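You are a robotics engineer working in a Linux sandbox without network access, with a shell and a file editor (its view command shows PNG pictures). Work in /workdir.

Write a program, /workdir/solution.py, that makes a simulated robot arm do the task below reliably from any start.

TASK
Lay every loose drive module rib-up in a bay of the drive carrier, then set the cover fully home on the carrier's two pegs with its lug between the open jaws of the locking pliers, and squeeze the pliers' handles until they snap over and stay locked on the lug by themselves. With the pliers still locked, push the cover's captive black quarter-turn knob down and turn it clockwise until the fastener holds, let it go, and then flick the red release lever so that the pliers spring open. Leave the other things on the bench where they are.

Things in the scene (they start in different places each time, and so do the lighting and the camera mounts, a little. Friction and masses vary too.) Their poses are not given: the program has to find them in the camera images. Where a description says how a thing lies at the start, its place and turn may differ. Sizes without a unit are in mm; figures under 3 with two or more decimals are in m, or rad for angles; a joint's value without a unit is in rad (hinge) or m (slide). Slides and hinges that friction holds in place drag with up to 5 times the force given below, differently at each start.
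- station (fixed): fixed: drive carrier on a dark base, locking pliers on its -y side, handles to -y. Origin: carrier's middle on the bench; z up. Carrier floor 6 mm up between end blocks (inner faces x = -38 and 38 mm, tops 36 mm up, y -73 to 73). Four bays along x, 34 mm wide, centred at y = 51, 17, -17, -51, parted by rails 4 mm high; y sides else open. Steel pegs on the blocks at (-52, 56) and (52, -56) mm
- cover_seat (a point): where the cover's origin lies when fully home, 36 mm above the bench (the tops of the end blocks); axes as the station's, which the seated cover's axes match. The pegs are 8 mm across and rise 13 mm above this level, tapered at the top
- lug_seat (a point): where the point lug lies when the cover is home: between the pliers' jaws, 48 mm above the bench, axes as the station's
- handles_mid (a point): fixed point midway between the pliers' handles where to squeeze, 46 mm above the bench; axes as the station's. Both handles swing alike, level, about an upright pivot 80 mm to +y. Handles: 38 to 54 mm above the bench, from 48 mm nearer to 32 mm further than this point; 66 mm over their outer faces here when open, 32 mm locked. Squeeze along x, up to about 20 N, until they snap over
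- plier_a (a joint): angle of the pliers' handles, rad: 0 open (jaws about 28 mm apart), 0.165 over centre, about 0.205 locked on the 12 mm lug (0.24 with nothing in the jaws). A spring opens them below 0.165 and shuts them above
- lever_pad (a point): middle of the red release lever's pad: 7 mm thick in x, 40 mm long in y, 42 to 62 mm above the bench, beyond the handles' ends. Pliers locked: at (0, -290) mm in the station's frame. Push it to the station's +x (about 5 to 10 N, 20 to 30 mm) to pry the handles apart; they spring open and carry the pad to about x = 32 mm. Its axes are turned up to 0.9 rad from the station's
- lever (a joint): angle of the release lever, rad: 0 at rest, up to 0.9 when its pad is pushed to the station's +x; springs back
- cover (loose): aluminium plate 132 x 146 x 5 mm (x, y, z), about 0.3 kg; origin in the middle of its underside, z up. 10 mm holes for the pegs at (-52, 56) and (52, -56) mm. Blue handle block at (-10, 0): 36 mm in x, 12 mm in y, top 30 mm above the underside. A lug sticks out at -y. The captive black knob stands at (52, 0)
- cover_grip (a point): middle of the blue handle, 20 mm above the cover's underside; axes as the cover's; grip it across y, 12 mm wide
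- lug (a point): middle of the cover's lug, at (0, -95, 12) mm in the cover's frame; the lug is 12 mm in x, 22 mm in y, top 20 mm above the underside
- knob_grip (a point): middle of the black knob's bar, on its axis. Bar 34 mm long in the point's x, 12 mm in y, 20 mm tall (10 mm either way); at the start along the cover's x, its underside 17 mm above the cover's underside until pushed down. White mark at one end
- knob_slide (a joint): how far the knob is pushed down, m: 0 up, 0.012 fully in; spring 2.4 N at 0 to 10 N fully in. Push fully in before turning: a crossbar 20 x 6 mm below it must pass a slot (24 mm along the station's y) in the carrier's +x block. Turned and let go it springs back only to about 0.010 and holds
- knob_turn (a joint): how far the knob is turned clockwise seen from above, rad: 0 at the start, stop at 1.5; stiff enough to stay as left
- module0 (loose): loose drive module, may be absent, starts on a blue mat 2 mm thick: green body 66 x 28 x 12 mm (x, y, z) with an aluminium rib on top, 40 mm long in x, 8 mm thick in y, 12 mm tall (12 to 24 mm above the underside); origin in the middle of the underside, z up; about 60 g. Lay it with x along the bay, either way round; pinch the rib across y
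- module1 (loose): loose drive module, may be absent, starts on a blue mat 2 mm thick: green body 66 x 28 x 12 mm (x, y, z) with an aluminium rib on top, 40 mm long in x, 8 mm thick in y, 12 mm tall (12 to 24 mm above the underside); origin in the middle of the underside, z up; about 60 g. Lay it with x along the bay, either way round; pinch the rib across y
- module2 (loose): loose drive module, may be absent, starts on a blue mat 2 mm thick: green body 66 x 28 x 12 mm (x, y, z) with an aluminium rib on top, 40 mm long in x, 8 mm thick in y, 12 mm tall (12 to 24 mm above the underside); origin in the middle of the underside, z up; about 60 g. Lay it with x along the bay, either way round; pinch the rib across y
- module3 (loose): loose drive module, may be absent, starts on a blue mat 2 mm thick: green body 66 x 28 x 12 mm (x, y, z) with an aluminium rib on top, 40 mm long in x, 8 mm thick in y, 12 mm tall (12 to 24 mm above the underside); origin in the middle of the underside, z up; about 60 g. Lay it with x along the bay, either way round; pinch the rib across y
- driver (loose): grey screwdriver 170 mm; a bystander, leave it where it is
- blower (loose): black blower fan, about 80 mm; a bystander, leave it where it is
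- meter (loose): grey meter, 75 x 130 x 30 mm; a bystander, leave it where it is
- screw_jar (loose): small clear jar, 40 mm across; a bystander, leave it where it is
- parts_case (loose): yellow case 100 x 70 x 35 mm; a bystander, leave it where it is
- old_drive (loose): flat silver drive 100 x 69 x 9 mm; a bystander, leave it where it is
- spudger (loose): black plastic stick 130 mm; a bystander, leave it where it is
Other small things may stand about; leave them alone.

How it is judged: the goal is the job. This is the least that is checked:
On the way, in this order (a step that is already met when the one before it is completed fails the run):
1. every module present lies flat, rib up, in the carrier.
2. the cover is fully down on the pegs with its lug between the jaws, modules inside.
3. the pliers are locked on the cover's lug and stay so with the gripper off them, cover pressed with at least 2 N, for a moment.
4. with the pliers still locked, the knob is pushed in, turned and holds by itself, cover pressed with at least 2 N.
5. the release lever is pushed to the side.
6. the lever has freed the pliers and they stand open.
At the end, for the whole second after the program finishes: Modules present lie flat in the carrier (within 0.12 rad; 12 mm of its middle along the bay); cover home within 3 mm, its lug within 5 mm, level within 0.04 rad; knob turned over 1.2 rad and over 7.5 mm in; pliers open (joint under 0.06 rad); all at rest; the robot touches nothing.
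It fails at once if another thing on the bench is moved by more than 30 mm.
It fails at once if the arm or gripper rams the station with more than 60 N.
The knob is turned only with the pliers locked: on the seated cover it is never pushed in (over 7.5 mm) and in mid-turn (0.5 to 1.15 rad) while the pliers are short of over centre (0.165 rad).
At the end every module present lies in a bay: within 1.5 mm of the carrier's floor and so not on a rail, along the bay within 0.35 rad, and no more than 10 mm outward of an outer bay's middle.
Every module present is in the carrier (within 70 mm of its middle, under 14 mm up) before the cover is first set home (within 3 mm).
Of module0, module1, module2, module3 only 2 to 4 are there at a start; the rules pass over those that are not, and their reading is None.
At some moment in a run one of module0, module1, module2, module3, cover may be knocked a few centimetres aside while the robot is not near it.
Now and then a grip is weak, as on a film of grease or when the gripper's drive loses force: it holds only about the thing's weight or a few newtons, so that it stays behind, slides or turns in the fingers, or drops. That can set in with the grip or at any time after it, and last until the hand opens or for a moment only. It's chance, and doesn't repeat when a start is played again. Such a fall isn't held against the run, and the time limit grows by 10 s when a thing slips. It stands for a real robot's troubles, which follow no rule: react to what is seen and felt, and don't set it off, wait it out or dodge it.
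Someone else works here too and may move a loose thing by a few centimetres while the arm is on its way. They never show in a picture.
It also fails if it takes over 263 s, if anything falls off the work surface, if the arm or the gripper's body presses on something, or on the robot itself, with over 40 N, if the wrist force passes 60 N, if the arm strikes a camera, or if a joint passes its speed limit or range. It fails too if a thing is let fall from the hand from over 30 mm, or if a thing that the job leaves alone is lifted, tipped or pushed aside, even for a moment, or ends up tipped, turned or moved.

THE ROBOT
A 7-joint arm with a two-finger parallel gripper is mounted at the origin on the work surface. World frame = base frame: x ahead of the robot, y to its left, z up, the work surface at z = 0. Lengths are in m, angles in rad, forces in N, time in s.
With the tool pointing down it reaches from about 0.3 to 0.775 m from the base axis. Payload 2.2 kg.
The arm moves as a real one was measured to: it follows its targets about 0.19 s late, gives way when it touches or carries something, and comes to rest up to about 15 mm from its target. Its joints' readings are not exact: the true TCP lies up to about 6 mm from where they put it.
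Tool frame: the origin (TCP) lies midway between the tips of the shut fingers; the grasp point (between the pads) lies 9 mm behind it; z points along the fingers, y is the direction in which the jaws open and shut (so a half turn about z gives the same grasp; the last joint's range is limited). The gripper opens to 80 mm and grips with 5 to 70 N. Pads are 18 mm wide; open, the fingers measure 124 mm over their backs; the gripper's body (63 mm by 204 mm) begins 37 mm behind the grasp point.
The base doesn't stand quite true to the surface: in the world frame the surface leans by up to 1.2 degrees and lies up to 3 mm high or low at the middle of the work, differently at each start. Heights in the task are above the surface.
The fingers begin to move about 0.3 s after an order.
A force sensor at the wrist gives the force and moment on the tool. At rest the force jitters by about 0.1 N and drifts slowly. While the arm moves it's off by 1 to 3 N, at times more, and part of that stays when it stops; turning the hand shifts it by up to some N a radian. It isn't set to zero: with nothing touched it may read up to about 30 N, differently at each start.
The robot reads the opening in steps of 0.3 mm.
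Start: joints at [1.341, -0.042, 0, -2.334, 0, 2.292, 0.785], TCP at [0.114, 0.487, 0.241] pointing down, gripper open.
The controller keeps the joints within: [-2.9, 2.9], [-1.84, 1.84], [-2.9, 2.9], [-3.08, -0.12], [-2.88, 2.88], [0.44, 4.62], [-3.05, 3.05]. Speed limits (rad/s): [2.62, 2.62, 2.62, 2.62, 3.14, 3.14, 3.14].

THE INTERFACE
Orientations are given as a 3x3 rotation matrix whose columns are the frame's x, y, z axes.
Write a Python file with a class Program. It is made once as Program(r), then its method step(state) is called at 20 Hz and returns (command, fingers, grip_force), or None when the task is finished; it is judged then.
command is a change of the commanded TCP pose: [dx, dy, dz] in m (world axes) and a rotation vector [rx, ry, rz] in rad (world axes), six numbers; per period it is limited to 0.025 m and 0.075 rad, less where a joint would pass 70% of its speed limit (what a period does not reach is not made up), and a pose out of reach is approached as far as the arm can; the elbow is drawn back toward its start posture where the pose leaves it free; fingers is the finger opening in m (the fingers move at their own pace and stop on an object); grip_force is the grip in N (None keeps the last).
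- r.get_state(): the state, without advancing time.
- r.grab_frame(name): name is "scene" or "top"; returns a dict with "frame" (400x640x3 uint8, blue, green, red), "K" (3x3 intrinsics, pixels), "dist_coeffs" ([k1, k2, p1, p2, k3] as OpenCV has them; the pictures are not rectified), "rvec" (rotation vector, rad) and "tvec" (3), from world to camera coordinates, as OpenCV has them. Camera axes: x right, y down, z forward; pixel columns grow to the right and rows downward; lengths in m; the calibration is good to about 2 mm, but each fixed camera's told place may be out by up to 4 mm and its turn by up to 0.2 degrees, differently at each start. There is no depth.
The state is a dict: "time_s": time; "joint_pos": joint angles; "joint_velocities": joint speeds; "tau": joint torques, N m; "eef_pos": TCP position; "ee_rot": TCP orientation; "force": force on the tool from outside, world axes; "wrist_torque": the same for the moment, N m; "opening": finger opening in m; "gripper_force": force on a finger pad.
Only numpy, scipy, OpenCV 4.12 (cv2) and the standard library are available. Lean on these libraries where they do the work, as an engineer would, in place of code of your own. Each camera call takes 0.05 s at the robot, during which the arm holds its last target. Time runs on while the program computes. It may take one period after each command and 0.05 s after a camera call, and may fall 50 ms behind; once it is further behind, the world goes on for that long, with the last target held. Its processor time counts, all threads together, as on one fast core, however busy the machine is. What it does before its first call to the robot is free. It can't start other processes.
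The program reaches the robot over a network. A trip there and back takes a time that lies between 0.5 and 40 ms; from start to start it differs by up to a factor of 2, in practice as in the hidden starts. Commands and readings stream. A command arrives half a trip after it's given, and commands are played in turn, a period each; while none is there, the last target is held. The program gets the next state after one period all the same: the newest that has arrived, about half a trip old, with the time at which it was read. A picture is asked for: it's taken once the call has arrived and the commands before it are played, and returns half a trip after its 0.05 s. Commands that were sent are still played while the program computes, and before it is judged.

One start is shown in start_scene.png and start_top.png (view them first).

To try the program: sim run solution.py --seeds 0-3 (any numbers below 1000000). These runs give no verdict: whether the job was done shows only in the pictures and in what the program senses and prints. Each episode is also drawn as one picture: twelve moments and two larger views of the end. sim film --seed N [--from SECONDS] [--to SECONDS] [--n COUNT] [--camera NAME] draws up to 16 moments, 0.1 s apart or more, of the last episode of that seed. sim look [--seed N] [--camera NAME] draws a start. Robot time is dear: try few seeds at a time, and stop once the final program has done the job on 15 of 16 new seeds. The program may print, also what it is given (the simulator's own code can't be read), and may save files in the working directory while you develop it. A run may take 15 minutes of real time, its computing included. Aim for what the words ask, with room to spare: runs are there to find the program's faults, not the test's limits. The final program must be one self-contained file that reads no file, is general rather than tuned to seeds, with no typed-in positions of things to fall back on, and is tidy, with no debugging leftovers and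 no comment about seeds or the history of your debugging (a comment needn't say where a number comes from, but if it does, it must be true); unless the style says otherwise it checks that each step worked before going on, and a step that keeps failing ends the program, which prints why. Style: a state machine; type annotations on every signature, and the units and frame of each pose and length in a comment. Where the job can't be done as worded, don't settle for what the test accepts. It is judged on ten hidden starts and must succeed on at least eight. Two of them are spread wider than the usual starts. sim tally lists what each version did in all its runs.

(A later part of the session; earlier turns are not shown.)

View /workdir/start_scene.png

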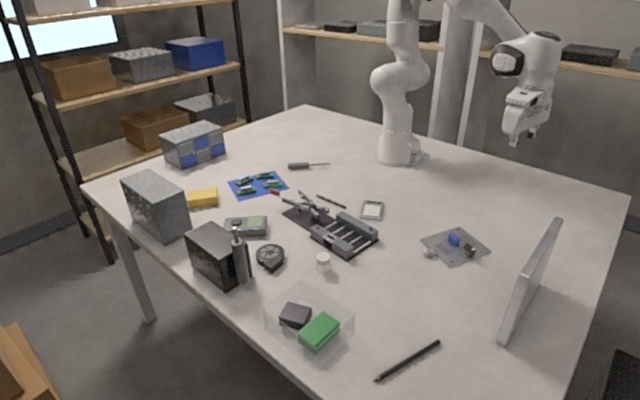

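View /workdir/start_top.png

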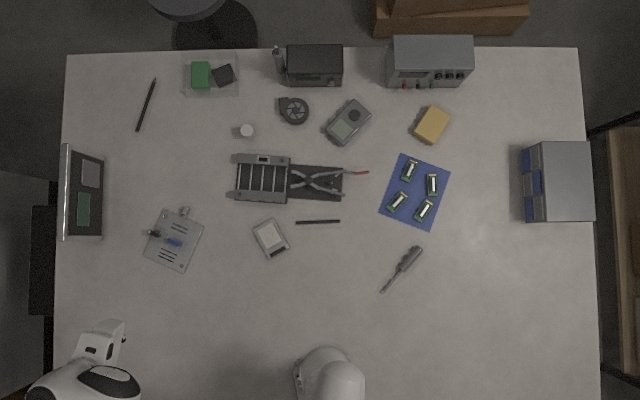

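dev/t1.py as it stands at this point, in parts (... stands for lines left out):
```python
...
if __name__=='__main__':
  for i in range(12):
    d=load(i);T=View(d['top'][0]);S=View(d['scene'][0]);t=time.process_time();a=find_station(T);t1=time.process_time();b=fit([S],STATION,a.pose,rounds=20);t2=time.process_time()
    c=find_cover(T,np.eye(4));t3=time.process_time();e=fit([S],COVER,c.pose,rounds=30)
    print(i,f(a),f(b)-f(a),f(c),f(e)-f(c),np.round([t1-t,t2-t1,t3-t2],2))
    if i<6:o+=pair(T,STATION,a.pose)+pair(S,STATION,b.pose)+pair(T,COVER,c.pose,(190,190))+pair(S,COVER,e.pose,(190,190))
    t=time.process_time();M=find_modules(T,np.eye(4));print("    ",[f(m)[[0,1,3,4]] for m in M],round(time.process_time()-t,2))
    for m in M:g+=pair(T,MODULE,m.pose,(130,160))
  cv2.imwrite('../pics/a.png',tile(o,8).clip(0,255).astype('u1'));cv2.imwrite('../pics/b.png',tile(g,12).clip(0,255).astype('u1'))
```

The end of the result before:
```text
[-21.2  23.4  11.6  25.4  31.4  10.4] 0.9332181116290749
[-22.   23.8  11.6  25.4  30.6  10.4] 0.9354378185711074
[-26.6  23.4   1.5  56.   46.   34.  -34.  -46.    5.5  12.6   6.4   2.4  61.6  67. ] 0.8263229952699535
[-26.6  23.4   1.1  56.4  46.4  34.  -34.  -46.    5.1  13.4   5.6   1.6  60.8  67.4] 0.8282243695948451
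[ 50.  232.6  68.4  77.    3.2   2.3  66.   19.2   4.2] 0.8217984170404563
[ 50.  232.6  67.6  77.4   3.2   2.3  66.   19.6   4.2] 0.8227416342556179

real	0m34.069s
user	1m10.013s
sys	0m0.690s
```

```bash
cd /workdir/dev; python3 - <<'E'
s=open('p1_vision.py').read()
def R(a,b):
    global s
    assert a in s,a
    s=s.replace(a,b)
R('box(-50, 50, -231, -77, 0, 4, "base")','box(-50, 50, -232, -77, 0, 3, "base")')
R('box(-70, 70, -77, 77, 0, 4, "base")','box(-68, 68, -77, 77, 0, 3, "base")')
R('73, 4, 6,','73, 3, 6,');R('73, 4, 36','73, 3, 36')
R('y - 1.5, y + 1.5, 6, 10','y - 2, y + 2, 6, 10');R('rectangle(47, 57,','rectangle(48, 56,')
R('rectangle(-25, 25, y - 1.5, y + 1.5)','rectangle(-27, 23, y - 1.2, y + 1.2)');R(', 5.5), 5',', 5), 5');R('circle(52, 0, 11)','circle(52, 0, 13)')
R('-73, 0, 8, "lug"','-73, 0, 5, "lug"');R('-84, 4, 20','-84, 0, 20')
R('rectangle(-24, 24, -10, 10)','rectangle(-22, 24, -11.5, 11.5)');R('rectangle(27, 33, -12, 12)','rectangle(25, 31, -10.5, 10.5)')
R('''class Model:''','''def placed(faces: list[Face], pose: Array) -> list[Face]:
    """Faces moved to a pose (m) in the model frame."""
    return [Face(transform(pose, face.corners), pose[:3, :3] @ face.normal, face.paint)
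            for face in faces]


class Model:''')
R('''    box(-66, -38, -73''','''    *(placed(box(-5, 5, -30, 28, 42, 54, "pliers"), shift(y=-0.130) @ turn(z=side * 0.5))
      + placed(box(-5, 5, -11, 11, 42, 54, "pliers"), shift(side * -0.0195, -0.093)
               @ turn(z=side * 0.2))
      + placed(box(-3, 3, -42, 42, 38, 54, "pliers"), shift(side * 0.0275, -0.200)
               @ turn(z=side * 0.2)) for side in (-1, 1)),
    box(-66, -38, -73''')
R('"gold": (.5, .8, .9),','"gold": (.5, .8, .9), "pliers": (.6, .6, .6),')
a=s.index('COVER = Model([');b=s.index('MODULE = Model')
s=s[:a]+s[b:]
R('''# Parts in mm, each in its thing's own frame.
''','''def cover_model(knob_turn: float, knob_depth: float) -> Model:
    """The cover with its knob turned clockwise (rad) and pushed in (m); parts in mm."""
    knob = box(-17, 17, -6, 6, 17, 37, "black") + patch(rectangle(9, 15, -2, 2), 37, "mark")
    return Model([
        box(-66, 66, -73, 73, 0, 5, "metal"),
        *(patch(rectangle(-27, 23, y - 1.2, y + 1.2), 5, "vent") for y in (56, 46, 34, -34, -46)),
        patch(circle(-52, 56, 5), 5, "hole"),
        patch(circle(52, -56, 5), 5, "hole"),
        patch(circle(52, 0, 13), 6, "collar"),
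        box(-6, 6, -84, -73, 0, 5, "lug"),
        box(-6, 6, -106, -84, 0, 20, "lug"),
        box(-28, 8, -6, 6, 5, 30, "blue"),
        placed(knob, shift(0.052, 0.0, -knob_depth) @ turn(z=-knob_turn)),
    ], level=0.010)


# Parts in mm and their shifts in m, each in its thing's own frame.
COVER = cover_model(0.0, 0.0)
''')
R('''def find_modules''','''def shows_rib(view: View, pose: Array) -> bool:
    """Whether a module at a world pose shows a bright rib between two dark flanks."""
    lines = [[(x, y, z) for x in np.linspace(-0.015, 0.015, 9)]  # m, module frame
             for y, z in ((0.0, 0.024), (-0.010, 0.012), (0.010, 0.012))]
    pixels = view.project(transform(pose, lines)).reshape(3, -1, 2).astype(np.float32)
    rib, *flanks = cv2.remap(view.image, pixels, None, cv2.INTER_LINEAR)[..., RED].mean(axis=1)
    return bool(rib > 1.8 * np.mean(flanks) and rib > 1.25 * max(flanks))


def find_modules''')
R('''        if (each.score > 0.6 and not any(np.all(offset < (0.042, 0.023)) for offset in offsets)
''','''        if (each.score > 0.6 and shows_rib(view, each.pose)
                and not any(np.all(offset < (0.042, 0.023)) for offset in offsets)
''')
open('p1_vision.py','w').write(s)
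E
cat > p2_arm.py <<'E'


# --------------------------------------------------------------------------------------- arm

PERIOD = 0.05  # s
UPRIGHT = np.diag([1.0, -1.0, -1.0])  # a "hand" pose is the TCP's, half turned so that z is up
# Modified Denavit-Hartenberg rows of the arm: a (m), d (m), alpha (quarter turns).
LINKS = ((0, .333, 0), (0, 0, -1), (0, .316, 1), (.0825, 0, 1), (-.0825, .384, -1), (0, 0, 1),
         (.088, 0, 1))
# The arm's drive, as fitted to a log of its motion.
TOOL_STIFFNESS = np.diag([350.0] * 3 + [7.0] * 3)  # N/m and N m/rad, at the TCP
JOINT_STIFFNESS = np.diag([48.0, 36.0, 60.0, 30.0, 42.0, 30.0, 12.0])  # N m/rad
JOINT_FRICTION = np.array([0.75, 1.03, 0.93, 0.92, 0.65, 1.17, 0.26])  # N m
WRIST_RANGE = 2.85  # rad either way: how much of the last joint's range is planned with
FORCE_LIMIT = 30.0  # N: any more counts as a collision


class Setback(Exception):
    """A step did not work; the message says why."""


def bearing(pose: Array) -> float:
    """Direction (rad) of a world pose's origin as seen from the robot's base."""
    return float(np.arctan2(pose[1, 3], pose[0, 3]))


def wrist_angle(hand: Array) -> float:
    """Roughly the last joint's angle (rad) for a world pose of the hand."""
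    return (bearing(hand) - yaw_of(hand) + 1.25 * np.pi) % (2 * np.pi) - np.pi


class Arm:
    """Makes the hand follow a reference pose in spite of joint friction, and feels contact."""

    def __init__(self, state: dict[str, Any]) -> None:
        self.forces: deque[Array] = deque(maxlen=5)  # N, world: the latest raw readings
        self.sense(state)
        self.zero = self.forces[-1]  # N, world: the reading when nothing is touched
        self.reference = self.hand.copy()  # world pose the hand should go to
        self.history = deque([self.reference] * 4, maxlen=4)  # references still on their way
        self.expected = self.hand.copy()  # world pose the hand should have reached by now
        self.commanded = self.hand.copy()  # world pose last sent to the arm
        self.error = np.zeros(6)  # m and rad, world axes
        self.integral = np.zeros(6)  # m and rad, world axes
        self.sliding = np.zeros(7)  # the way each joint is driven against its friction, -1 to 1
        self.servoed = np.eye(6)  # projects errors onto the directions that are corrected
        self.push = np.zeros(3)  # N, world: force the hand should exert
        self.fingers = 0.08  # m: ordered opening
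        self.grip = 20.0  # N
        self.holding = False
        self.guarded = True

    def sense(self, state: dict[str, Any]) -> None:
        """Take in the robot's newest state."""
        self.state = state
        self.opening = float(state["opening"])  # m
        self.hand = shift(*state["eef_pos"])  # world pose
        self.hand[:3, :3] = state["ee_rot"] @ UPRIGHT
        self.forces.append(np.array(state["force"]))

    @property
    def force(self) -> Array:
        """Contact force on the hand (N, world), without single spikes."""
        return np.median(list(self.forces)[-3:], axis=0) - self.zero

    def tare(self) -> None:
        """Take the present force reading as no contact."""
        self.zero = np.mean(self.forces, axis=0)

    def joint_frames(self) -> Array:
        """World poses of the seven joints."""
        frames = [np.eye(4)]
        for (a, d, alpha), angle in zip(LINKS, self.state["joint_pos"]):
            frames.append(frames[-1] @ turn(x=alpha * np.pi / 2) @ shift(a, 0, d) @ turn(z=angle))
        return np.array(frames[1:])

    def hulls(self) -> list[Array]:
        """Sets of world points (m) whose convex hulls together enclose the robot."""
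        cube = np.mgrid[-1:2:2, -1:2:2, -1:2:2].reshape(3, -1).T
        ball = np.vstack([cube / np.sqrt(3), np.eye(3), -np.eye(3)])
        joints = self.joint_frames()[:, :3, 3]
        flange = transform(self.hand, (0.0, 0.0, 0.15))
        links = ((joints[1], joints[2], 0.10), (joints[3], joints[4], 0.11),
                 (joints[4], joints[6], 0.08), (joints[6], flange, 0.06))  # ends and radius
        finger = self.opening / 2 + np.where(cube[:, 2] > 0, 0.026, 0.010)  # m, half span
        fingers = cube * np.c_[np.full(8, 0.012), finger, np.full(8, 0.024)] + (0, 0, 0.023)
        body = cube * (0.034, 0.106, 0.04) + (0, 0, 0.083)  # m, hand frame
        return [*(np.vstack([a + radius * ball, b + radius * ball]) for a, b, radius in links),
                transform(self.hand, body), transform(self.hand, fingers)]

    def command(self) -> Array:
        """This period's change of the commanded TCP pose (m and rad, world axes)."""
        frames = self.joint_frames()
        axes = frames[:, :3, 2]
        jacobian = np.hstack([np.cross(axes, self.hand[:3, 3] - frames[:, :3, 3]), axes]).T
        inverse = np.linalg.pinv(jacobian)
        advance = difference(self.reference, self.history[-1])
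        self.history.append(self.reference)
        self.expected = nudged(self.expected, 0.35 * difference(self.history[0], self.expected))
        error = self.servoed @ difference(self.expected, self.hand)
        change, self.error = error - self.servoed @ self.error, error
        self.sliding = np.clip(self.sliding + inverse @ advance / 0.0006
                               + 0.1 * np.clip(inverse @ error / 0.002, -1, 1), -1, 1)
        bound = np.array([0.004] * 3 + [0.02] * 3)  # m and rad
        calm = 1.0 / (1.0 + (norm(advance[:3]) / 0.003) ** 2 + (norm(advance[3:]) / 0.02) ** 2)
        self.integral = np.clip(self.integral + 1.8 * PERIOD * calm * np.clip(error, -bound, bound),
                                -8 * bound, 8 * bound)
        torques = 0.88 * JOINT_FRICTION * self.sliding + jacobian[:3].T @ self.push  # N m
        stiffness = jacobian.T @ TOOL_STIFFNESS @ jacobian + JOINT_STIFFNESS
        lead = (self.integral + np.clip(0.5 * error + change, -2 * bound, 2 * bound)
                + jacobian @ np.linalg.solve(stiffness, torques))
        step = difference(nudged(self.reference, lead), self.commanded)
        step /= max(1.0, norm(step[:3]) / 0.0245, norm(step[3:]) / 0.074,
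                    np.abs(inverse @ step).max() / 0.088)
        self.commanded = nudged(self.commanded, step)
        return step

    def wait(self, seconds: float = PERIOD) -> Action[None]:
        """Let time pass, watching for a collision or a lost load."""
        for _ in range(round(seconds / PERIOD)):
            yield
            if self.guarded and norm(self.force) > FORCE_LIMIT:
                raise Setback("the hand ran into something")
            if self.holding and self.opening < 0.004:
                self.holding = False
                raise Setback("the load slipped from the fingers")

    def move(self, goal: Array, speed: float = 0.4, spin: float = 1.25) -> Action[None]:
        """Lead the hand straight to a world pose, at up to speed m/s and spin rad/s."""
        start = self.reference
        wrist = wrist_angle(goal) - wrist_angle(start)
        yaw = bearing(goal) - bearing(start) - wrist  # rad, the way round that the wrist allows
        travel = goal[:3, 3] - start[:3, 3]
        tilt = difference(turn(z=-yaw) @ goal, start)[3:]
        seconds = max(1.5 * norm(travel) / speed, np.sqrt(6 * norm(travel) / 1.2),
                      1.5 * (abs(yaw) + norm(tilt)) / spin, 1.5 * abs(wrist) / 1.6, PERIOD)
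        count = int(np.ceil(seconds / PERIOD))
        for phase in np.arange(1, count + 1) / count:
            share = phase * phase * (3 - 2 * phase)
            self.reference = nudged(nudged(start, share * np.r_[travel, tilt]),
                                    np.r_[np.zeros(5), share * yaw])
            yield from self.wait()

    def reach(self, goal: Array, tolerance: float = 0.0015, speed: float = 0.4) -> Action[None]:
        """Move to a world pose and give the hand time to come within tolerance m sideways."""
        yield from self.move(goal, speed)
        yield from self.wait(0.2)
        steady = 0
        for _ in range(round(2.0 / PERIOD)):
            yield from self.wait()
            miss = difference(goal, self.hand) * (1, 1, 0.3, 0.05, 0.05, 0.05)  # m
            steady = steady + 1 if norm(miss) < tolerance else 0
            if steady == 3:
                return
        if norm(miss) > 0.006:
            raise Setback("the hand could not get to its place")

    def relax(self) -> None:
        """Stop pushing, and hold the hand where it has given way to."""
        yielded = (np.eye(6) - self.servoed) @ difference(self.hand, self.reference)
        self.reference = self.expected = nudged(self.reference, yielded)
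        self.history.extend([self.reference] * len(self.history))
        self.servoed, self.push = np.eye(6), np.zeros(3)

    def comply(self) -> None:
        """Stop correcting the hand's pose, so that what it holds can guide it."""
        self.servoed = np.zeros((6, 6))

    def touch(self, direction: Array, distance: float,
              speed: float = 0.018) -> Action[Optional[Array]]:
        """Feel along a world direction for up to distance m; the hand's world pose at contact."""
        self.tare()
        for _ in range(int(distance / (speed * PERIOD)) + 6):
            self.reference = shift(*direction * speed * PERIOD) @ self.reference
            yield from self.wait()
            if -self.force @ direction > 2.0:
                self.servoed[:3, :3] -= np.outer(direction, direction)
                yield from self.wait(0.25)
                pressing = -self.force @ direction > 1.5
                self.relax()
                if pressing:
                    return self.hand
        return None

    def press(self, direction: Array, force: float, travel: float, seconds: float) -> Action[None]:
        """Build up force N along a world direction, against something that gives by travel m."""
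        self.comply()
        count = round(seconds / PERIOD)
        ramp = count * 2 // 3
        for i in range(count):
            if i < ramp:
                self.reference = shift(*direction * travel / ramp) @ self.reference
                self.push = self.push + direction * force / ramp
            elif i > ramp + 3:
                self.push = self.push + direction * 0.12 * (force + self.force @ direction)
            yield from self.wait()

    def close(self, grip: float, opening: float = 0.0) -> Action[float]:
        """Shut the fingers with grip N down to at least opening m; the opening (m) they stop at."""
        self.fingers, self.grip = opening, grip
        yield from self.wait(0.4)
        recent: deque[float] = deque(maxlen=5)
        for _ in range(round(2.5 / PERIOD)):
            yield from self.wait()
            recent.append(self.opening)
            if len(recent) == recent.maxlen and np.ptp(recent) < 0.0004:
                break
        return self.opening

    def release(self, opening: float) -> Action[None]:
        """Open the fingers to opening m."""
        self.fingers, self.holding = opening, False
        for _ in range(round(2.0 / PERIOD)):
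            yield from self.wait()
            if self.opening > opening - 0.002:
                break
E
cat > p3_job.py <<'E'


# --------------------------------------------------------------------------------------- job

# Places in the station's frame, m.
BAYS = tuple(shift(0.0, y, 0.006) for y in (0.051, 0.017, -0.017, -0.051))
SEAT = shift(z=0.036)
HANDLES = shift(0.0, -0.210, 0.038)  # fingertips when squeezing the pliers
KNOB = shift(0.052, 0.0, 0.073)  # top of the knob's bar while it is up
LEVER_PAD = shift(0.0, -0.290, 0.052)  # with the pliers locked
CLEARANCE = 0.072  # m above the bench at which a load passes over the station

KNOB_TRAVEL = 0.012  # m
KNOB_HELD = 0.010  # m that a fastened knob stays down
KNOB_STOP = 1.5  # rad
FINGERTIPS = np.array([0.009, 0.008])  # m, hand frame: half the size of the shut fingertips
LOOKOUT = shift(0.33, 0.0, 0.22)  # m, world: hand pose that leaves both cameras a clear view
HALF_TURN = turn(z=np.pi)
QUARTER_TURN = turn(z=np.pi / 2)
TIME_LIMIT = 260.0  # s


@dataclass(frozen=True)
class Part:
    """How a kind of loose thing is recognised and held."""
    name: str
    model: Model
    colour: int  # the channel its coloured piece stands out in
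    grasp: Array  # hand pose in its frame (m): the fingertips rest on it, astride the grip
    width: float  # m across the grip
    grip: float  # N


DRIVE_MODULE = Part("module", MODULE, GREEN, shift(z=0.012), 0.008, 30.0)
COVER_PLATE = Part("cover", COVER, BLUE, shift(-0.006, 0.0, 0.005), 0.012, 60.0)


class State(Enum):
    """The steps of the job."""
    FIND_STATION = auto()
    TOUCH_STATION = auto()
    TAKE_STOCK = auto()
    PICK_MODULE = auto()
    PLACE_MODULE = auto()
    PICK_COVER = auto()
    PLACE_COVER = auto()
    LOCK_PLIERS = auto()
    FASTEN_KNOB = auto()
    FREE_PLIERS = auto()
    DONE = auto()


@dataclass(frozen=True)
class Step:
    """What a state does, where to go on from if it fails, and how often it may fail."""
    act: Callable[[], Action[State]]
    retry: State
    tries: int


class Job:
    """The state machine."""

    def __init__(self, robot: Any, arm: Arm) -> None:
        self.robot, self.arm = robot, arm
        self.state = State.FIND_STATION
        self.station = np.eye(4)  # world pose; its xy plane is the bench
        self.corrections = {"top": np.zeros(3), "scene": np.zeros(3)}  # m, world, per camera
        self.views: dict[str, View] = {}  # from the latest survey
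        self.module_count = 0
        self.filled: set[int] = set()  # bays in which a module was felt to reach the floor
        self.bay = 0  # the bay being filled
        self.target = np.eye(4)  # world pose of the thing to pick up
        self.doubted = np.eye(4)  # world pose of the last target that seemed to have moved
        self.grasp = np.eye(4)  # hand pose in the held thing's frame, m
        self.knob_turn = 0.0  # rad clockwise
        self.knob_depth = 0.0  # m
        self.steps = {
            State.FIND_STATION: Step(self.find_station, State.FIND_STATION, 3),
            State.TOUCH_STATION: Step(self.touch_station, State.FIND_STATION, 3),
            State.TAKE_STOCK: Step(self.take_stock, State.TAKE_STOCK, 5),
            State.PICK_MODULE: Step(self.pick_module, State.TAKE_STOCK, 8),
            State.PLACE_MODULE: Step(self.place_module, State.TAKE_STOCK, 6),
            State.PICK_COVER: Step(self.pick_cover, State.TAKE_STOCK, 6),
            State.PLACE_COVER: Step(self.place_cover, State.TAKE_STOCK, 4),
            State.LOCK_PLIERS: Step(self.lock_pliers, State.LOCK_PLIERS, 4),
            State.FASTEN_KNOB: Step(self.fasten_knob, State.FASTEN_KNOB, 4),
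            State.FREE_PLIERS: Step(self.free_pliers, State.FREE_PLIERS, 3),
        }

    def run(self) -> Action[None]:
        """Work through the states until the job is done or a step keeps failing."""
        failures: Counter[State] = Counter()
        while self.state is not State.DONE:
            step = self.steps[self.state]
            try:
                self.state = yield from step.act()
            except Setback as setback:
                failures[self.state] += 1
                print(f"{self.arm.state['time_s']:.1f} s, {self.state.name}: {setback}")
                yield from self.back_off()
                if failures[self.state] >= step.tries:
                    print(f"Giving up: {self.state.name} failed {step.tries} times ({setback}).")
                    return
                self.state = step.retry
        print(f"Job done with {self.module_count} modules.")

    # Moves and looks that the states share.

    def height(self, pose: Array) -> float:
        """How far (m) a world pose lies above the bench."""
        return float(relative(self.station, pose)[2, 3])

    def above(self, pose: Array, height: float) -> Array:
        """A world pose, raised if need be to height m above the bench."""
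        return shift(*self.station[:3, 2] * max(0.0, height - self.height(pose))) @ pose

    def rise(self, height: float = CLEARANCE + 0.02) -> Action[None]:
        """Lift the hand straight up to at least height m above the bench."""
        if self.height(self.arm.reference) < height - 0.001:
            yield from self.arm.move(self.above(self.arm.reference, height), speed=0.15)
            yield from self.arm.wait(0.1)

    def travel(self, goal: Array, height: float = CLEARANCE + 0.02,
               tolerance: float = 0.0015) -> Action[None]:
        """Go up, across at no less than height m above the bench, and down to a world pose."""
        yield from self.rise(height)
        yield from self.arm.move(self.above(goal, height))
        yield from self.arm.wait(0.1)
        yield from self.arm.reach(goal, tolerance, speed=0.12)

    def back_off(self) -> Action[None]:
        """After a setback: set down what is held, let go and rise."""
        arm = self.arm
        arm.comply()
        arm.relax()
        loaded, arm.holding, arm.guarded = arm.holding, False, False
        yield from arm.wait(0.4)
        if loaded:
            yield from arm.touch(-self.station[:3, 2], self.height(arm.hand), speed=0.03)
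        if arm.fingers < arm.opening - 0.003:
            yield from arm.release(min(arm.opening + 0.014, 0.08))
        yield from self.rise()
        arm.tare()
        arm.guarded = True

    def look(self, camera: str) -> View:
        """A new picture, with the robot masked out."""
        view = View(self.robot.grab_frame(camera), self.corrections[camera])
        for hull in self.arm.hulls():
            view.hide(hull)
        return view

    def survey(self) -> Action[None]:
        """Get out of the cameras' way and take a picture with each."""
        yield from self.rise()
        yield from self.arm.move(LOOKOUT)
        yield from self.arm.wait(0.3)
        self.views = {camera: self.look(camera) for camera in self.corrections}

    def handiest(self, *hands: Array) -> Array:
        """No turn or a half turn: which one, appended to world hand poses, suits the wrist."""
        def cost(flip: Array) -> float:
            angles = [wrist_angle(hand @ flip) for hand in hands]
            turning = np.abs(np.diff([wrist_angle(self.arm.reference), *angles])).sum()
            return turning + 100 * max(0.0, np.abs(angles).max() - WRIST_RANGE)
        return min((np.eye(4), HALF_TURN), key=cost)

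    def feel(self, start: Array, direction: Array, height: float) -> Action[Array]:
        """Touch the station from a hand pose (m) along a direction, both in its frame.

        The hand gets there at height m above the bench. Returns the TCP at contact (m, world).
        """
        yield from self.travel(self.station @ start, height, tolerance=0.003)
        direction = self.station[:3, :3] @ direction
        contact = yield from self.arm.touch(direction, 0.04)
        if contact is None:
            raise Setback("the station is not where it was seen")
        yield from self.arm.move(shift(*-0.004 * direction) @ self.arm.reference)
        return contact[:3, 3]

    def pick(self, part: Part, destination: Array) -> Action[None]:
        """Grip the target in a way that also suits its destination (world pose), and lift it."""
        arm = self.arm
        self.grasp = part.grasp @ self.handiest(self.target @ part.grasp, destination @ part.grasp)
        hand = self.target @ self.grasp
        arm.fingers = part.width + 0.017
        yield from self.travel(hand @ shift(z=0.045), tolerance=0.003)
        if (has_moved(self.views["scene"], self.look("scene"), part.model, self.target, part.colour)
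                and norm(difference(self.target, self.doubted)[:3]) > 0.003):
            self.doubted = self.target
            raise Setback(f"the {part.name} has been moved")
        yield from arm.reach(hand @ shift(z=part.model.corners[:, 2].max() - part.grasp[2, 3]))
        contact = yield from arm.touch(-hand[:3, 2], 0.045, speed=0.022)
        if contact is None:
            raise Setback(f"the fingers did not meet the {part.name}")
        width = yield from arm.close(part.grip)
        if abs(width - part.width) > 0.002:
            raise Setback(f"the fingers did not close on the {part.name}")
        arm.holding = True
        yield from self.rise(max(CLEARANCE, self.height(self.target) + 0.025) + part.grasp[2, 3])

    def carry(self, part: Part, hover: Array) -> Action[None]:
        """Bring the held thing to a world pose and see how it lies along the finger pads."""
        yield from self.travel(hover @ self.grasp, CLEARANCE + part.grasp[2, 3], tolerance=0.001)
        seen = find_held(self.look("scene"), part.model, self.arm.hand @ np.linalg.inv(self.grasp))
        if seen.score > 0.6:
            self.grasp = relative(seen.pose, self.arm.hand)

    def lower(self, place: Array, start: float) -> Action[float]:
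        """Lower the held thing from start m above a world pose; how far (m) above it it stops."""
        hand = place @ self.grasp
        yield from self.travel(hand @ shift(z=start), self.height(hand) + start, tolerance=0.0007)
        contact = yield from self.arm.touch(-place[:3, 2], start + 0.014)
        if contact is None:
            raise Setback("the load met nothing to rest on")
        return float(relative(hand, contact)[2, 3])

    def pad_offset(self) -> float:
        """Where the latest survey shows the lever's pad: x (m) in the station's frame."""
        plane = self.station @ LEVER_PAD
        for view in self.views.values():
            for pixels in blobs(view.tint(RED) > 0.15, 8, 150):
                spot = view.unproject(pixels.mean(0), plane)[0]  # m, world
                x, y, _ = transform(np.linalg.inv(plane), spot)
                if -0.02 < x < 0.06 and abs(y) < 0.02:
                    return float(x)
        raise Setback("the red lever is not to be seen")

    # The states.

    def find_station(self) -> Action[State]:
        """Find the station in the top view."""
        if self.views:
            yield from self.survey()
        else:
            self.views = {camera: self.look(camera) for camera in self.corrections}
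        seen = find_station(self.views["top"])
        if seen.score < 0.5:
            raise Setback("the station is not to be seen")
        self.station = seen.pose
        return State.TOUCH_STATION

    def touch_station(self) -> Action[State]:
        """Feel the end blocks for the station's pose as the arm reads it; match the cameras."""
        self.arm.fingers, self.arm.grip = 0.0, 60.0
        tops = [(yield from self.feel(shift(-0.052, -0.050, 0.060), -Z_AXIS, 0.09))]
        self.station = self.station @ shift(z=self.height(shift(*tops[0])) - SEAT[2, 3])
        end = yield from self.feel(shift(-0.056, -0.100, 0.028), Y_AXIS, 0.046)
        side = yield from self.feel(shift(-0.010, -0.050, 0.028), -X_AXIS, 0.046)
        local = transform(np.linalg.inv(self.station), [side, end])  # m, station frame
        self.station = self.station @ shift(local[0, 0] + 0.038 - FINGERTIPS[0],
                                            local[1, 1] + 0.073 + FINGERTIPS[1])
        yield from self.extra(side, end)
        tops.append((yield from self.feel(shift(0.052, 0.060, 0.045), -Z_AXIS, 0.046)))
        tops.append((yield from self.feel(shift(-0.052, 0.030, 0.045), -Z_AXIS, 0.046)))
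        normal = np.cross(tops[1] - tops[0], tops[2] - tops[0])
        lean = np.cross(self.station[:3, 2], normal / norm(normal))  # rad, world axes
        if norm(lean) > 0.045:
            raise Setback("the end blocks do not feel level")
        corner = shift(-0.052, -0.050, SEAT[2, 3])
        self.station = nudged(self.station @ corner, np.r_[0, 0, 0, lean]) @ np.linalg.inv(corner)
        for camera, view in self.views.items():
            seen = fit([view], STATION, search(view, STATION, [self.station], 7)[0], rounds=20)
            if seen.score < 0.5:
                raise Setback(f"the {camera} camera does not show the station where it was felt")
            miss = self.station[:3, 3] - seen.pose[:3, 3]
            ray = self.station[:3, 3] - view.centre
            self.corrections[camera] += miss - ray * (miss @ ray) / (ray @ ray)
        return State.TAKE_STOCK

    def take_stock(self) -> Action[State]:
        """See which modules lie in their bays and where the cover is, and choose what is next."""
        yield from self.survey()
        modules = [each.pose for each in find_modules(self.views["top"], self.station)]
        self.module_count = max(self.module_count, len(modules))
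        loose, stowed = [], set()
        for pose in modules:
            misses = [relative(self.station @ bay, pose) for bay in BAYS]
            bay = int(np.argmin([abs(miss[1, 3]) for miss in misses]))
            miss = misses[bay]
            if bay in self.filled and np.all(np.abs(miss[:2, 3]) < (0.008, 0.003)):
                stowed.add(bay)
            else:
                loose.append(pose)
        self.filled = stowed
        if loose:
            self.target = loose[0]
            self.bay = max(set(range(len(BAYS))) - stowed, key=lambda i: norm(
                difference(self.station @ BAYS[i], self.target)[:3]))
            return State.PICK_MODULE
        if len(stowed) < max(self.module_count, 2):
            raise Setback("a module is not to be seen")
        cover = find_cover(self.views["top"], self.station)
        if cover.score < 0.55:
            raise Setback("the cover is not to be seen")
        self.target = cover.pose
        return State.PICK_COVER

    def pick_module(self) -> Action[State]:
        """Lift the chosen module by its rib."""
        yield from self.pick(DRIVE_MODULE, self.station @ BAYS[self.bay])
        return State.PLACE_MODULE

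    def place_module(self) -> Action[State]:
        """Lower the module into its bay until it is felt to lie on the floor."""
        bay = self.station @ BAYS[self.bay]
        start = 0.040  # m above the floor: clear of the end blocks
        yield from self.carry(DRIVE_MODULE, bay @ shift(z=start))
        for y in (0.0, 0.0013, -0.0013, 0.0026, -0.0026):  # m, station frame
            gap = yield from self.lower(bay @ shift(y=y), start)
            if gap < 0.0015:
                break
            start = gap + 0.003
        else:
            raise Setback("the module does not go down into its bay")
        yield from self.arm.release(0.022)
        self.filled.add(self.bay)
        return State.TAKE_STOCK

    def pick_cover(self) -> Action[State]:
        """Lift the cover by its handle."""
        yield from self.pick(COVER_PLATE, self.station @ SEAT)
        return State.PLACE_COVER

    def place_cover(self) -> Action[State]:
        """Lower the cover over the pegs and press it home."""
        arm, seat = self.arm, self.station @ SEAT
        yield from self.carry(COVER_PLATE, seat @ shift(z=0.024))
        for x, y in np.array([(0, 0), (3, 0), (-3, 0), (0, 3), (0, -3), (6, 0), (-6, 0)]) * MM:
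            gap = yield from self.lower(seat @ shift(x, y), 0.018)
            yield from arm.press(-seat[:3, 2], 10.0, gap / 2, 0.9)
            gap = relative(seat @ self.grasp, arm.hand)[2, 3]
            arm.relax()
            if gap < 0.002:
                break
        else:
            raise Setback("the cover does not go down over the pegs")
        yield from arm.release(0.03)
        return State.LOCK_PLIERS

    def lock_pliers(self) -> Action[State]:
        """Squeeze the handles over centre, let go and see that they stay shut."""
        arm, hand = self.arm, self.station @ HANDLES @ QUARTER_TURN
        arm.fingers = 0.08
        hand = hand @ self.handiest(hand)
        yield from self.travel(hand @ shift(z=0.03))
        yield from arm.reach(hand, speed=0.05)
        arm.comply()
        width = yield from arm.close(40.0, 0.02)
        yield from arm.release(0.08)
        arm.relax()
        if not 0.029 < width < 0.036:
            raise Setback(f"the handles stopped {width / MM:.0f} mm apart, not locked on the lug")
        yield from self.survey()
        if abs(self.pad_offset()) > 0.008:
            raise Setback("the pliers did not stay locked")
        return State.FASTEN_KNOB

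    def fasten_knob(self) -> Action[State]:
        """Push the knob fully in, turn it to its stop and let it go."""
        arm, down = self.arm, -self.station[:3, 2]
        hand = self.station @ KNOB @ shift(z=-0.013)
        hand = hand @ self.handiest(hand, hand @ turn(z=-KNOB_STOP))
        arm.fingers = 0.03
        yield from self.travel(hand @ shift(z=0.02))
        yield from arm.reach(hand, 0.0008, speed=0.05)
        arm.tare()
        arm.comply()
        width = yield from arm.close(60.0)
        if abs(width - 0.012) > 0.002:
            raise Setback("the fingers did not close on the knob")
        start = self.height(arm.hand)
        yield from arm.press(down, 15.0, KNOB_TRAVEL, 2.0)
        depth = start - self.height(arm.hand)
        if abs(depth - KNOB_TRAVEL) > 0.002:
            raise Setback(f"the hand went down {depth / MM:.0f} mm with the knob")
        arm.servoed = np.diag([0.0, 0, 0, 1, 1, 1])
        yield from arm.move(arm.reference @ turn(z=0.02 - KNOB_STOP), spin=1.0)
        yield from arm.wait(0.4)
        arm.comply()
        arm.relax()
        yield from arm.release(0.026)
        yield from self.rise(0.08)
        yield from arm.close(20.0)
        top = yield from self.feel(relative(self.station, arm.reference), -Z_AXIS, 0.0)
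        if KNOB[2, 3] - self.height(shift(*top)) < 0.0075:
            raise Setback("the knob sprang back up")
        return State.FREE_PLIERS

    def free_pliers(self) -> Action[State]:
        """Push the red lever aside with the shut fingers and see that the pliers stand open."""
        arm = self.arm
        hand = self.station @ LEVER_PAD @ shift(-0.022, 0.003, -0.008)
        arm.fingers, arm.grip = 0.0, 60.0
        yield from self.travel(hand)
        arm.tare()
        yield from arm.move(hand @ shift(x=0.043), speed=0.04)
        yield from arm.wait(0.4)
        yield from arm.move(hand @ shift(x=0.025))
        yield from self.survey()
        if self.pad_offset() < 0.025:
            raise Setback("the pliers did not spring open")
        return State.DONE


class Program:
    """Runs the job, one control period per call of step."""

    def __init__(self, r: Any) -> None:
        self.arm = Arm(r.get_state())
        self.job = Job(r, self.arm)
        self.routine = self.job.run()

    def step(self, state: dict[str, Any]) -> Optional[tuple[Array, float, float]]:
        """The TCP step (m and rad, world axes), opening (m) and grip (N); None when finished."""
        self.arm.sense(state)
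        try:
            next(self.routine)
        except StopIteration:
            return None
        return self.arm.command(), self.arm.fingers, self.arm.grip
E
cat >> p1_vision.py <<'E'


def find_held(view: View, model: Model, pose: Array) -> Sighting:
    """A thing in the fingers, believed at a world pose, which may be off along its own x."""
    guesses = [fit([view], model, pose @ shift(x=x), (0,), rounds=1)
               for x in np.arange(-0.016, 0.017, 0.004)]  # m
    return fit([view], model, best_of(guesses).pose, (0,))


def has_moved(before: View, after: View, model: Model, pose: Array, channel: int) -> bool:
    """Whether the pattern of one colour at a model's world pose differs between two views."""
    region = cv2.dilate(before.silhouette(transform(pose, model.corners)), np.ones((3, 3)))
    region = (region & before.clear & after.clear) > 0
    old, new = (np.maximum(view.tint(channel)[region] - 0.02, 0.0) for view in (before, after))
    return norm(old) > 0.15 and float(old @ new) <= 0.8 * norm(old) * norm(new)
E
cat > p4_dev.py <<'E'

import pickle
np.set_printoptions(suppress=True,linewidth=200,precision=1)
LOG=[];SHOTS=[];EV=[];G={}
def say(*a):
    EV.append(f"{G['p'].arm.state['time_s']:6.1f} "+' '.join(str(x) for x in a))
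def loc(p):
    r=relative(G['p'].job.station,p);return np.r_[r[:3,3]*1e3,yaw_of(r)*1e3,tilt_of(r)*1e3]
def wrapg(cls,name,fmt):
    f=getattr(cls,name)
    def g(s,*a,**k):
        r=yield from f(s,*a,**k);say(name,fmt(s,r));return r
    setattr(cls,name,g)
def wrapf(name,fmt):
    f=globals()[name]
    def g(*a,**k):
        r=f(*a,**k);say(name,fmt(a,r));return r
    globals()[name]=g
sg=lambda r:f'{loc(r.pose)} {r.score:.2f}'
wrapg(Arm,'touch',lambda s,r:None if r is None else f'{loc(r)} F{s.force}')
wrapg(Arm,'press',lambda s,r:f'{loc(s.hand)} F{s.force}')
wrapg(Arm,'close',lambda s,r:f"{r*1e3:.1f} {s.state['gripper_force']:.0f}N F{s.force}")
wrapf('find_cover',lambda a,r:sg(r));wrapf('find_held',lambda a,r:f'{sg(r)} from {loc(a[2])}');wrapf('find_modules',lambda a,r:' '.join(map(sg,r)))
class Rob:
    def __init__(s,r):s.r=r
    def get_state(s):return s.r.get_state()
    def grab_frame(s,n):
        f=s.r.grab_frame(n);j=G['p'].job;SHOTS.append(dict(cam=n,shot=f,st=j.arm.state,state=j.state.name,station=j.station,corr=j.corrections[n].copy(),grasp=j.grasp,target=j.target));return f
Base=Program
class Program(Base):
    def __init__(s,r):G['p']=s;Base.__init__(s,Rob(r));s.last=None
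    def step(s,st):
        try:o=Base.step(s,st)
        except Exception:
            import traceback;print(traceback.format_exc());o=None
        if s.job.state!=s.last:s.last=s.job.state;say('==',s.last.name)
        o=hook(s,o)
        LOG.append((st,s.arm.reference,s.arm.expected,s.arm.force,s.arm.integral.copy(),s.job.state.name))
        if o is None:s.job.look('top');s.job.look('scene')
        if o is None or (DUMP and len(LOG)%400==0):
            n=int(abs(SHOTS[0]['shot']['tvec'][0])*1e7)
            pickle.dump((LOG,SHOTS,EV,s.job.station),open(f'/workdir/data/r_{n}.pkl','wb'))
            if o is None:print('ID',n,'corr',*[v*1e3 for v in s.job.corrections.values()],'lean',s.job.station[:3,2]*1e3)
        return o
DUMP=0
def hook(s,o):return o
E
cat > x_cal.py <<'E'
def extra(s,side,end):
    yield from s.feel(shift(-0.02,0.050,0.028),-X_AXIS,0.0)
    yield from s.feel(shift(0.02,0.050,0.028),X_AXIS,0.0)
    yield from s.feel(shift(0.052,0.092,0.028),-Y_AXIS,0.046)
Job.extra=extra
E
cat > go.sh <<'E'
#!/bin/bash
# usage: go.sh seeds [extra files]
cd /workdir/dev; s=$1; shift; cat p1_vision.py p2_arm.py p3_job.py > ../solution.py; cat ../solution.py p4_dev.py "$@" > logged.py
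cd ..; sim run dev/logged.py --seeds $s | tee dev/last.txt | grep -v drawn
awk '/^seed .*:.*\(/{s=$2;sub(":","",s)} $1=="ID"{system("mv data/r_"$2".pkl data/run"s".pkl")}' dev/last.txt
E
cat > ev.py <<'E'
import sys;from u import *
from scipy.spatial.transform import Rotation as Rot
L,S,EV,ST=pickle.load(open(f'/workdir/data/run{sys.argv[1]}.pkl','rb'))
a,b=map(float,sys.argv[2:4]) if len(sys.argv)>2 else(0,999)
print('\n'.join(' '.join(e.split()) for e in EV if a<=float(e.split()[0])<=b))
L=[l for l in L if a<=l[0]['time_s']<=b];g=lambda k:np.array([l[0][k] for l in L]);t=g('time_s');R=ST[:3,:3]
plot(t,[('pos',((g('eef_pos')-ST[:3,3])@R*1e3).clip(-100,100)),('err',((g('eef_pos')-[l[2][:3,3] for l in L])@R*1e3).clip(-4,4)),('rot',[Rot.from_matrix(l[0]['ee_rot']@np.diag([1,-1,-1])@l[2][:3,:3].T).as_rotvec().clip(-.03,.03) for l in L]),('F',[l[3]@R for l in L]),('T',g('wrist_torque')-g('wrist_torque')[0]),('open',np.c_[g('opening')*1e3,g('gripper_force')])],'/workdir/pics/a.png',H=200)
E
chmod +x go.sh; OMP_NUM_THREADS=1 python3 t1.py | cut -c1-170; ./go.sh 0 x_cal.py; python3 ev.py 0
```

```text
0 [ 580.1   45.2    0.  -146.4   86.6] [-13.9  -8.    0.    4.    5.1] [  430.4   359.8     0.  -1000.6    91.5] [-19.2  -8.3   0.   10.7 -14.9] [0.18 0.09 0.16]
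     [array([ 404.6, -299.7, -904.5,   95.9]), array([ 438.8, -406.2, -432.3,   95.2]), array([ 485.4, -334.5, -383.7,   94.9]), array([ 360.5, -358.9, -242.2,   94.9])] 
1 [454.6 182.9   0.  135.6  86.8] [ 8.8 -2.6  0.  -0.9  0.3] [442.9 370.6   0.  -58.9  81.1] [  9.2   0.3   0.    0.9 -11.4] [0.16 0.1  0.18]
     [array([  531.1,  -223.5, -2742.7,    94.6]), array([ 551.2, -298.8,  -98.7,   94.6]), array([ 622.1, -200.3,  -69.1,   94.4])] 0.17
2 [ 501.9  115.1    0.  -122.8   90.1] [-2.2  4.2  0.   9.4 -1.1] [  431.2   353.3     0.  -2584.1    85.8] [-4.8  1.4  0.  16.9 -8.5] [0.17 0.08 0.2 ]
     [array([ 522.6, -460.1, -616. ,   91.9]), array([ 478.8, -356.6, -587.7,   91.8]), array([ 442.7, -428.5, 3039.7,   88.2]), array([ 565.6, -402.2, 2342.5,   83.9])] 
3 [607.8 142.1   0.   28.9  87.5] [-0.3  0.9  0.  -2.5  4.4] [  463.6   400.2     0.  -2097.6    88.8] [ 3.9  3.8  0.  -3.7  0. ] [0.2  0.06 0.18]
     [array([ 489.2, -310.8,   -0.9,   92.2]), array([ 612.4, -351.5,  721.4,   90.4]), array([  573.9,  -279.2, -3106. ,    88.6])] 0.18
4 [ 528.2  214.7    0.  -128.2   87.1] [-2.7 -2.3  0.   0.5  0.1] [ 538.4  429.5    0.  -933.7   85. ] [-5.1 -1.4  0.   3.9  2.9] [0.19 0.08 0.4 ]
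     [array([ 520.1, -248.3, -379.6,   96.8]), array([ 419. , -296.8,  115.6,   95.3]), array([ 507. , -324.9, -269.5,   91.5])] 0.19
5 [479.6 171.8   0.  -68.3  88.8] [-1.8 -5.4  0.  12.2  0.4] [ 531.5 -315.     0.  -972.9   80.7] [10.4  5.8  0.  15.4 13.1] [0.15 0.1  0.2 ]
     [array([ 484.8,  360.6, -188.8,   96.2]), array([484.6, 438. , -51.6,  95.4]), array([563.3, 353.2,  38.5,  94.7]), array([579.9, 421.4, 205.4,  92.7])] 0.25
6 [590.3 125.4   0.  -33.5  86.4] [ 3.7 -0.9  0.  -3.1  5. ] [  479.   -334.1     0.  -1310.7    79.5] [  1.5  -2.    0.  -29.2   5.4] [0.18 0.07 0.4 ]
     [array([588.4, 303.5,  77.2,  93.5]), array([ 605.1,  381. , -437.5,   93.1]), array([ 514.4,  324. , -480.1,   91.8])] 0.19
7 [517.8  76.8   0.  -80.6  86.6] [-4.3 -1.7  0.   7.   4.3] [  568.3   362.9     0.  -1977.     80.7] [-8.2 -1.6  0.   6.9  7.1] [0.15 0.06 0.19]
     [array([ 490. , -349.7,  -30.7,   92.2]), array([ 583.8, -411.1, -151.1,   91.2])] 0.13
8 [511.1  39.6   0.   86.1  83.7] [  3.8   2.6   0.  -16.9  -5.1] [ 478.2 -426.1    0.  2267.    73.1] [  1.1   3.6   0.  -27.6  11.9] [0.14 0.05 0.39]
     [array([  343.1,   351.5, -2896. ,    94.2]), array([ 419.8,  261.8, 2678.7,   91.6]), array([ 331.2,  275.9, 2865.7,   90.9])] 0.17
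9 [584.1 139.9   0.   82.6  87.7] [-1.4  4.9  0.  -6.7  2.6] [  486.4  -295.      0.  -2762.5    77.3] [-2.   7.9  0.   8.4 13.6] [0.14 0.1  0.18]
     [array([373.6, 370.7, -84.8,  96.6]), array([ 366.4,  439.1, -100.1,   96.1]), array([462.1, 377. , 351.6,  95.7])] 0.16
10 [ 483.8   72.6    0.  -107.1   87.3] [0.2 1.8 0.  4.  1.6] [465.8 348.9   0.  546.5  72.5] [-1.9  1.7  0.   9.1  4.6] [0.16 0.06 0.19]
     [array([ 480.8, -392. , -514.7,   96.3]), array([ 496.8, -325.1, -450.6,   95.5])] 0.13
11 [ 486.1   34.7    0.  -138.    83.1] [  6.3   0.7   0.  -15.6  -4.4] [ 409.  -438.7    0.   187.3   80.6] [  4.7  -0.2   0.  -16.3   7.1] [0.16 0.05 0.19]
     [array([491.9, 266.6, 456.3,  93.7]), array([412.4, 170.8, 286.8,  93.5]), array([498.4, 192.6,  59.6,  93.2]), array([400.8, 260.3, 553.9,  92.2])] 0.2
seed 0: ran (240.13 s, 1.81 s of it while the program computed)
  peaks (forces smoothed over 0.04 s; joint_speed as a share of its limit): {'wrist_N': 33.52, 'joint_speed': 0.49}; upsets: ['module1 knocked at 46.3 s']
  printed:
    52.0 s, PLACE_MODULE: the module does not go down into its bay
    77.9 s, PLACE_MODULE: the module does not go down into its bay
    105.3 s, PLACE_MODULE: the module does not go down into its bay
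    114.2 s, PICK_MODULE: the hand could not get to its place
    131.1 s, PLACE_MODULE: the hand ran into something
    141.1 s, PICK_MODULE: the hand could not get to its place
    149.2 s, PICK_MODULE: the hand ran into something
    157.6 s, PICK_MODULE: the hand ran into something
    165.9 s, PICK_MODULE: the hand ran into something
    174.3 s, PICK_MODULE: the hand ran into something
    199.4 s, PLACE_MODULE: the module does not go down into its bay
    208.7 s, PICK_MODULE: the fingers did not close on the module
    236.2 s, PLACE_MODULE: the module does not go down into its bay
    Giving up: PLACE_MODULE failed 6 times (the module does not go down into its bay).
    ID 13951 corr [ -1.8 -11.4  -0.7] [ 6.9 -7.5  1. ] lean [ -6.1 -10.  999.9]
1 run
0.0 == TOUCH_STATION
5.3 touch [-52.1 -49.7 40.8 0.2 2. ] F[-3.9 0. 10.1]
8.2 touch [-55.9 -93.3 26.6 -0.6 9.4] F[-2.8 -4.4 2.1]
11.7 touch [-30.2 -49.5 28.1 -0.3 9. ] F[ 4. -0.5 -0.9]
14.2 touch [-28.6 49.3 27.7 -1.7 12. ] F[ 4.5 -0.5 -2. ]
16.4 touch [29.4 51.2 29. -0.1 9.9] F[-4.4 0.6 2.6]
18.8 touch [51.6 93.6 27.7 2.8 5. ] F[-0.8 3.8 0.2]
21.4 touch [51.9 59.9 37.5 -0.5 1. ] F[-2.7 -0.4 6.4]
24.1 touch [-52.2 29.6 36.7 1. 1.2] F[-3.7 -0. 6.2]
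24.3 == TAKE_STOCK
26.4 find_modules [-157.4 -430.8 2. -105.5 0. ] 0.96 [ -37.2 -388.3 2. -242.6 0. ] 0.96 [-122.4 -366. 2. -746. 0. ] 0.95 [ -72.3 -466.3 2. -289.5 0. ] 0.95
26.4 == PICK_MODULE
32.3 touch [-158.3 -429.6 14.2 -102.9 2.9] F[-0.9 1.7 5.9]
33.0 close 7.9 30N F[-0.1 0.3 0.9]
33.9 == PLACE_MODULE
37.8 find_held [16.9 50.7 47.1 1.4 4.3] 0.24 from [-0.7 50.7 47.2 1.4 4.3]
41.2 touch [ 0.5 51.4 21.8 -0.3 2. ] F[-2.1 0.1 5.5]
43.6 touch [-0.6 52.2 21.9 2. 2. ] F[-1.3 0.2 3.9]
46.0 touch [ 0.2 50.4 21.8 2.7 0.8] F[-1.5 0.2 5. ]
48.8 touch [ 0.3 53.4 21.9 -0.2 2.6] F[-1.4 -0.3 4.5]
52.0 touch [-0.2 48.8 21.8 1.2 0.1] F[-1.6 0. 5.7]
53.0 touch [ 0. 48.9 21.8 1.4 1.1] F[-1.5 -0.3 5.2]
54.4 == TAKE_STOCK
55.9 find_modules [-196.6 -367.8 2. -665.3 0. ] 0.96 [ -37.4 -388.3 2. -241.6 0. ] 0.96 [ -72.4 -466.3 2. -283.3 0. ] 0.95 [ -1. 47.2 2. -33.4 0. ] 0.87
55.9 == PICK_MODULE
61.4 touch [-197.4 -366.8 13.3 -661.6 3.8] F[-2.1 1.7 7. ]
62.1 close 7.9 30N F[-0.1 0.1 1.2]
63.0 == PLACE_MODULE
67.3 find_held [-5.9 51. 46.8 1.7 2.5] 0.48 from [-0.2 51.1 46.9 1.7 2.5]
69.3 touch [-0.1 50.8 45.1 -3.8 3.8] F[-1.4 -0.2 4.8]
71.7 touch [-0.3 51.6 45.2 1. 3.1] F[-0.9 -0.3 4.2]
73.3 touch [-0.4 50.1 45. -0.8 0.2] F[-1.3 -0.1 4.5]
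75.1 touch [ 1.6 53.6 45.1 -0.2 5. ] F[-1.1 -0.3 5.3]
77.9 touch [ 0.8 49.1 45. 1. 2.3] F[-1.1 -0.2 5.2]
79.0 touch [ 1.6 49.7 44.6 1.8 6.8] F[-1.6 -0.1 7.4]
80.1 == TAKE_STOCK
81.7 find_modules [ -37.3 -388.3 2. -242.1 0. ] 0.95 [ -72.2 -466.3 2. -287. 0. ] 0.95 [ 1.5 52. 2. 17.1 0. ] 0.83 [ 46.4 4.1 2. 1638.1 0. ] 0.73
81.7 == PICK_MODULE
87.7 touch [ -38.6 -387.4 13.9 -240.7 2.2] F[-1.8 1.1 5.5]
88.5 close 7.9 30N F[-0.1 -0. -0.1]
89.3 == PLACE_MODULE
93.6 find_held [-9.7 50.3 47.1 0.6 2. ] 0.61 from [-0.1 50.3 47.2 0.6 2. ]
95.8 touch [ 9.8 51.4 47.6 -1.1 6.8] F[-1.8 -0.4 5. ]
98.0 touch [ 9.1 52. 47.8 -0.6 2.2] F[-1.4 0.1 3.7]
100.2 touch [ 9.4 50.4 47.8 3. 0.6] F[-1.2 0.3 3.8]
102.9 touch [10.4 53.7 47.7 0.5 3.8] F[-1.7 0.1 4.5]
105.3 touch [ 9.7 49.3 47.8 1.9 1.3] F[-1.4 -0. 3.9]
106.3 touch [10.3 49.8 47.5 2.5 4.5] F[-2. -0.2 5.8]
107.5 == TAKE_STOCK
109.0 find_modules [13.6 47.1 2. 9.2 0. ] 0.96 [ -72.4 -466.2 2. -292.3 0. ] 0.95 [ 46.5 3.3 2. 1611.4 0. ] 0.74
109.0 == PICK_MODULE
115.2 == TAKE_STOCK
116.8 find_modules [ -72.5 -466.2 2. -291.4 0. ] 0.95 [10.9 43.2 2. 15.2 0. ] 0.93 [ 46.5 2.3 2. 1597.8 0. ] 0.74
116.8 == PICK_MODULE
123.0 touch [ -73.4 -465.4 14.2 -290.5 2.3] F[-1.4 1.4 5.7]
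123.7 close 7.9 30N F[0.1 0.6 2. ]
124.5 == PLACE_MODULE
129.2 find_held [-12.9 51.2 56.6 1. 8.8] 0.35 from [ 1.7 51.2 56.7 1. 8.8]
132.0 touch [ 1.8 51.7 68.5 -0.8 8.9] F[-1.8 -0.1 6.4]
133.0 == TAKE_STOCK
134.6 find_modules [ -12.8 26.1 2. -3101. 0. ] 0.83 [ 46.2 1.1 2. -1533.1 0. ] 0.72
134.6 == PICK_MODULE
142.1 == TAKE_STOCK
143.6 find_modules [ 13.6 15. 2. -20.8 0. ] 0.89 [ -3.1 49.5 2. -3027.2 0. ] 0.71
143.6 == PICK_MODULE
150.2 == TAKE_STOCK
151.8 find_modules [ 13.6 13.3 2. -70.1 0. ] 0.89
151.8 == PICK_MODULE
158.6 == TAKE_STOCK
160.2 find_modules [ 13.7 12.7 2. -100.1 0. ] 0.89
160.2 == PICK_MODULE
166.9 == TAKE_STOCK
168.5 find_modules [ 13.8 10.6 2. -187.4 0. ] 0.89
168.5 == PICK_MODULE
175.4 == TAKE_STOCK
176.9 find_modules [ 11.9 10.2 2. -319.1 0. ] 0.90
176.9 == PICK_MODULE
183.3 touch [ 12.8 7.4 39.8 -320.6 4.7] F[-0.6 -1.2 1.7]
184.1 close 7.6 35N F[ 7.1 3.9 -9.6]
184.7 == PLACE_MODULE
188.0 find_held [ 6.4 -50.8 43. 0.9 0.9] 0.43 from [ -0.1 -50.8 43. 0.9 0.9]
189.9 touch [ -0.8 -50.8 44.3 1.4 3. ] F[-0.9 -0.2 3.2]
191.4 touch [ 0.8 -48.8 44.3 -1. 4. ] F[ 0. -0. 3.8]
194.0 touch [ -0.3 -51.8 44.2 0.9 0.7] F[-0.7 -0.7 4. ]
195.9 touch [ 1.3 -47.8 44.4 0.8 5.7] F[0.2 0.5 3.4]
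199.4 touch [ -0.5 -53.2 44.3 1. 0.8] F[-0.6 0.2 3.8]
200.5 touch [ 0.7 -52.6 43. 1.8 5.8] F[-0.3 0.2 6.6]
201.6 == TAKE_STOCK
203.1 find_modules [ -1.3 -54.1 2. 33.2 0. ] 0.87
203.1 == PICK_MODULE
208.1 touch [ -1.4 -53.8 17.9 33.9 0.9] F[-1.2 0.1 4. ]
208.7 close 19.8 31N F[-0. -0.1 0.9]
210.5 == TAKE_STOCK
212.0 find_modules [ -0.6 -50.7 2. 28.9 0. ] 0.86 [ 46.5 4.1 2. 1561.6 0. ] 0.69
212.0 == PICK_MODULE
217.2 touch [ -2.1 -51.1 17.5 29.9 0.6] F[-1.2 -0. 3.6]
218.0 close 7.9 29N F[0. 5.1 0.9]
218.8 == PLACE_MODULE
222.2 find_held [-22.3 50.4 47.2 -0. 3.1] 0.82 from [ 1. 50.4 47.2 -0. 3.1]
225.6 touch [23.5 51.7 58.4 1.7 0.5] F[-2.4 -0.7 4.5]
229.6 touch [23.5 52.4 48.3 -0.5 2.4] F[-1.6 -0.2 4.7]
231.2 touch [22.8 49.2 48.3 -0.6 0.1] F[-1.3 0.1 4.2]
233.8 touch [23.5 53.8 48.3 0.5 3.7] F[-1.3 -0.3 4.3]
236.2 touch [23.6 48.6 48.3 0.2 1. ] F[-1.1 -0.2 4.1]
237.2 touch [24.3 49. 48.1 -0.1 4.6] F[-1.8 -0. 6.4]
```

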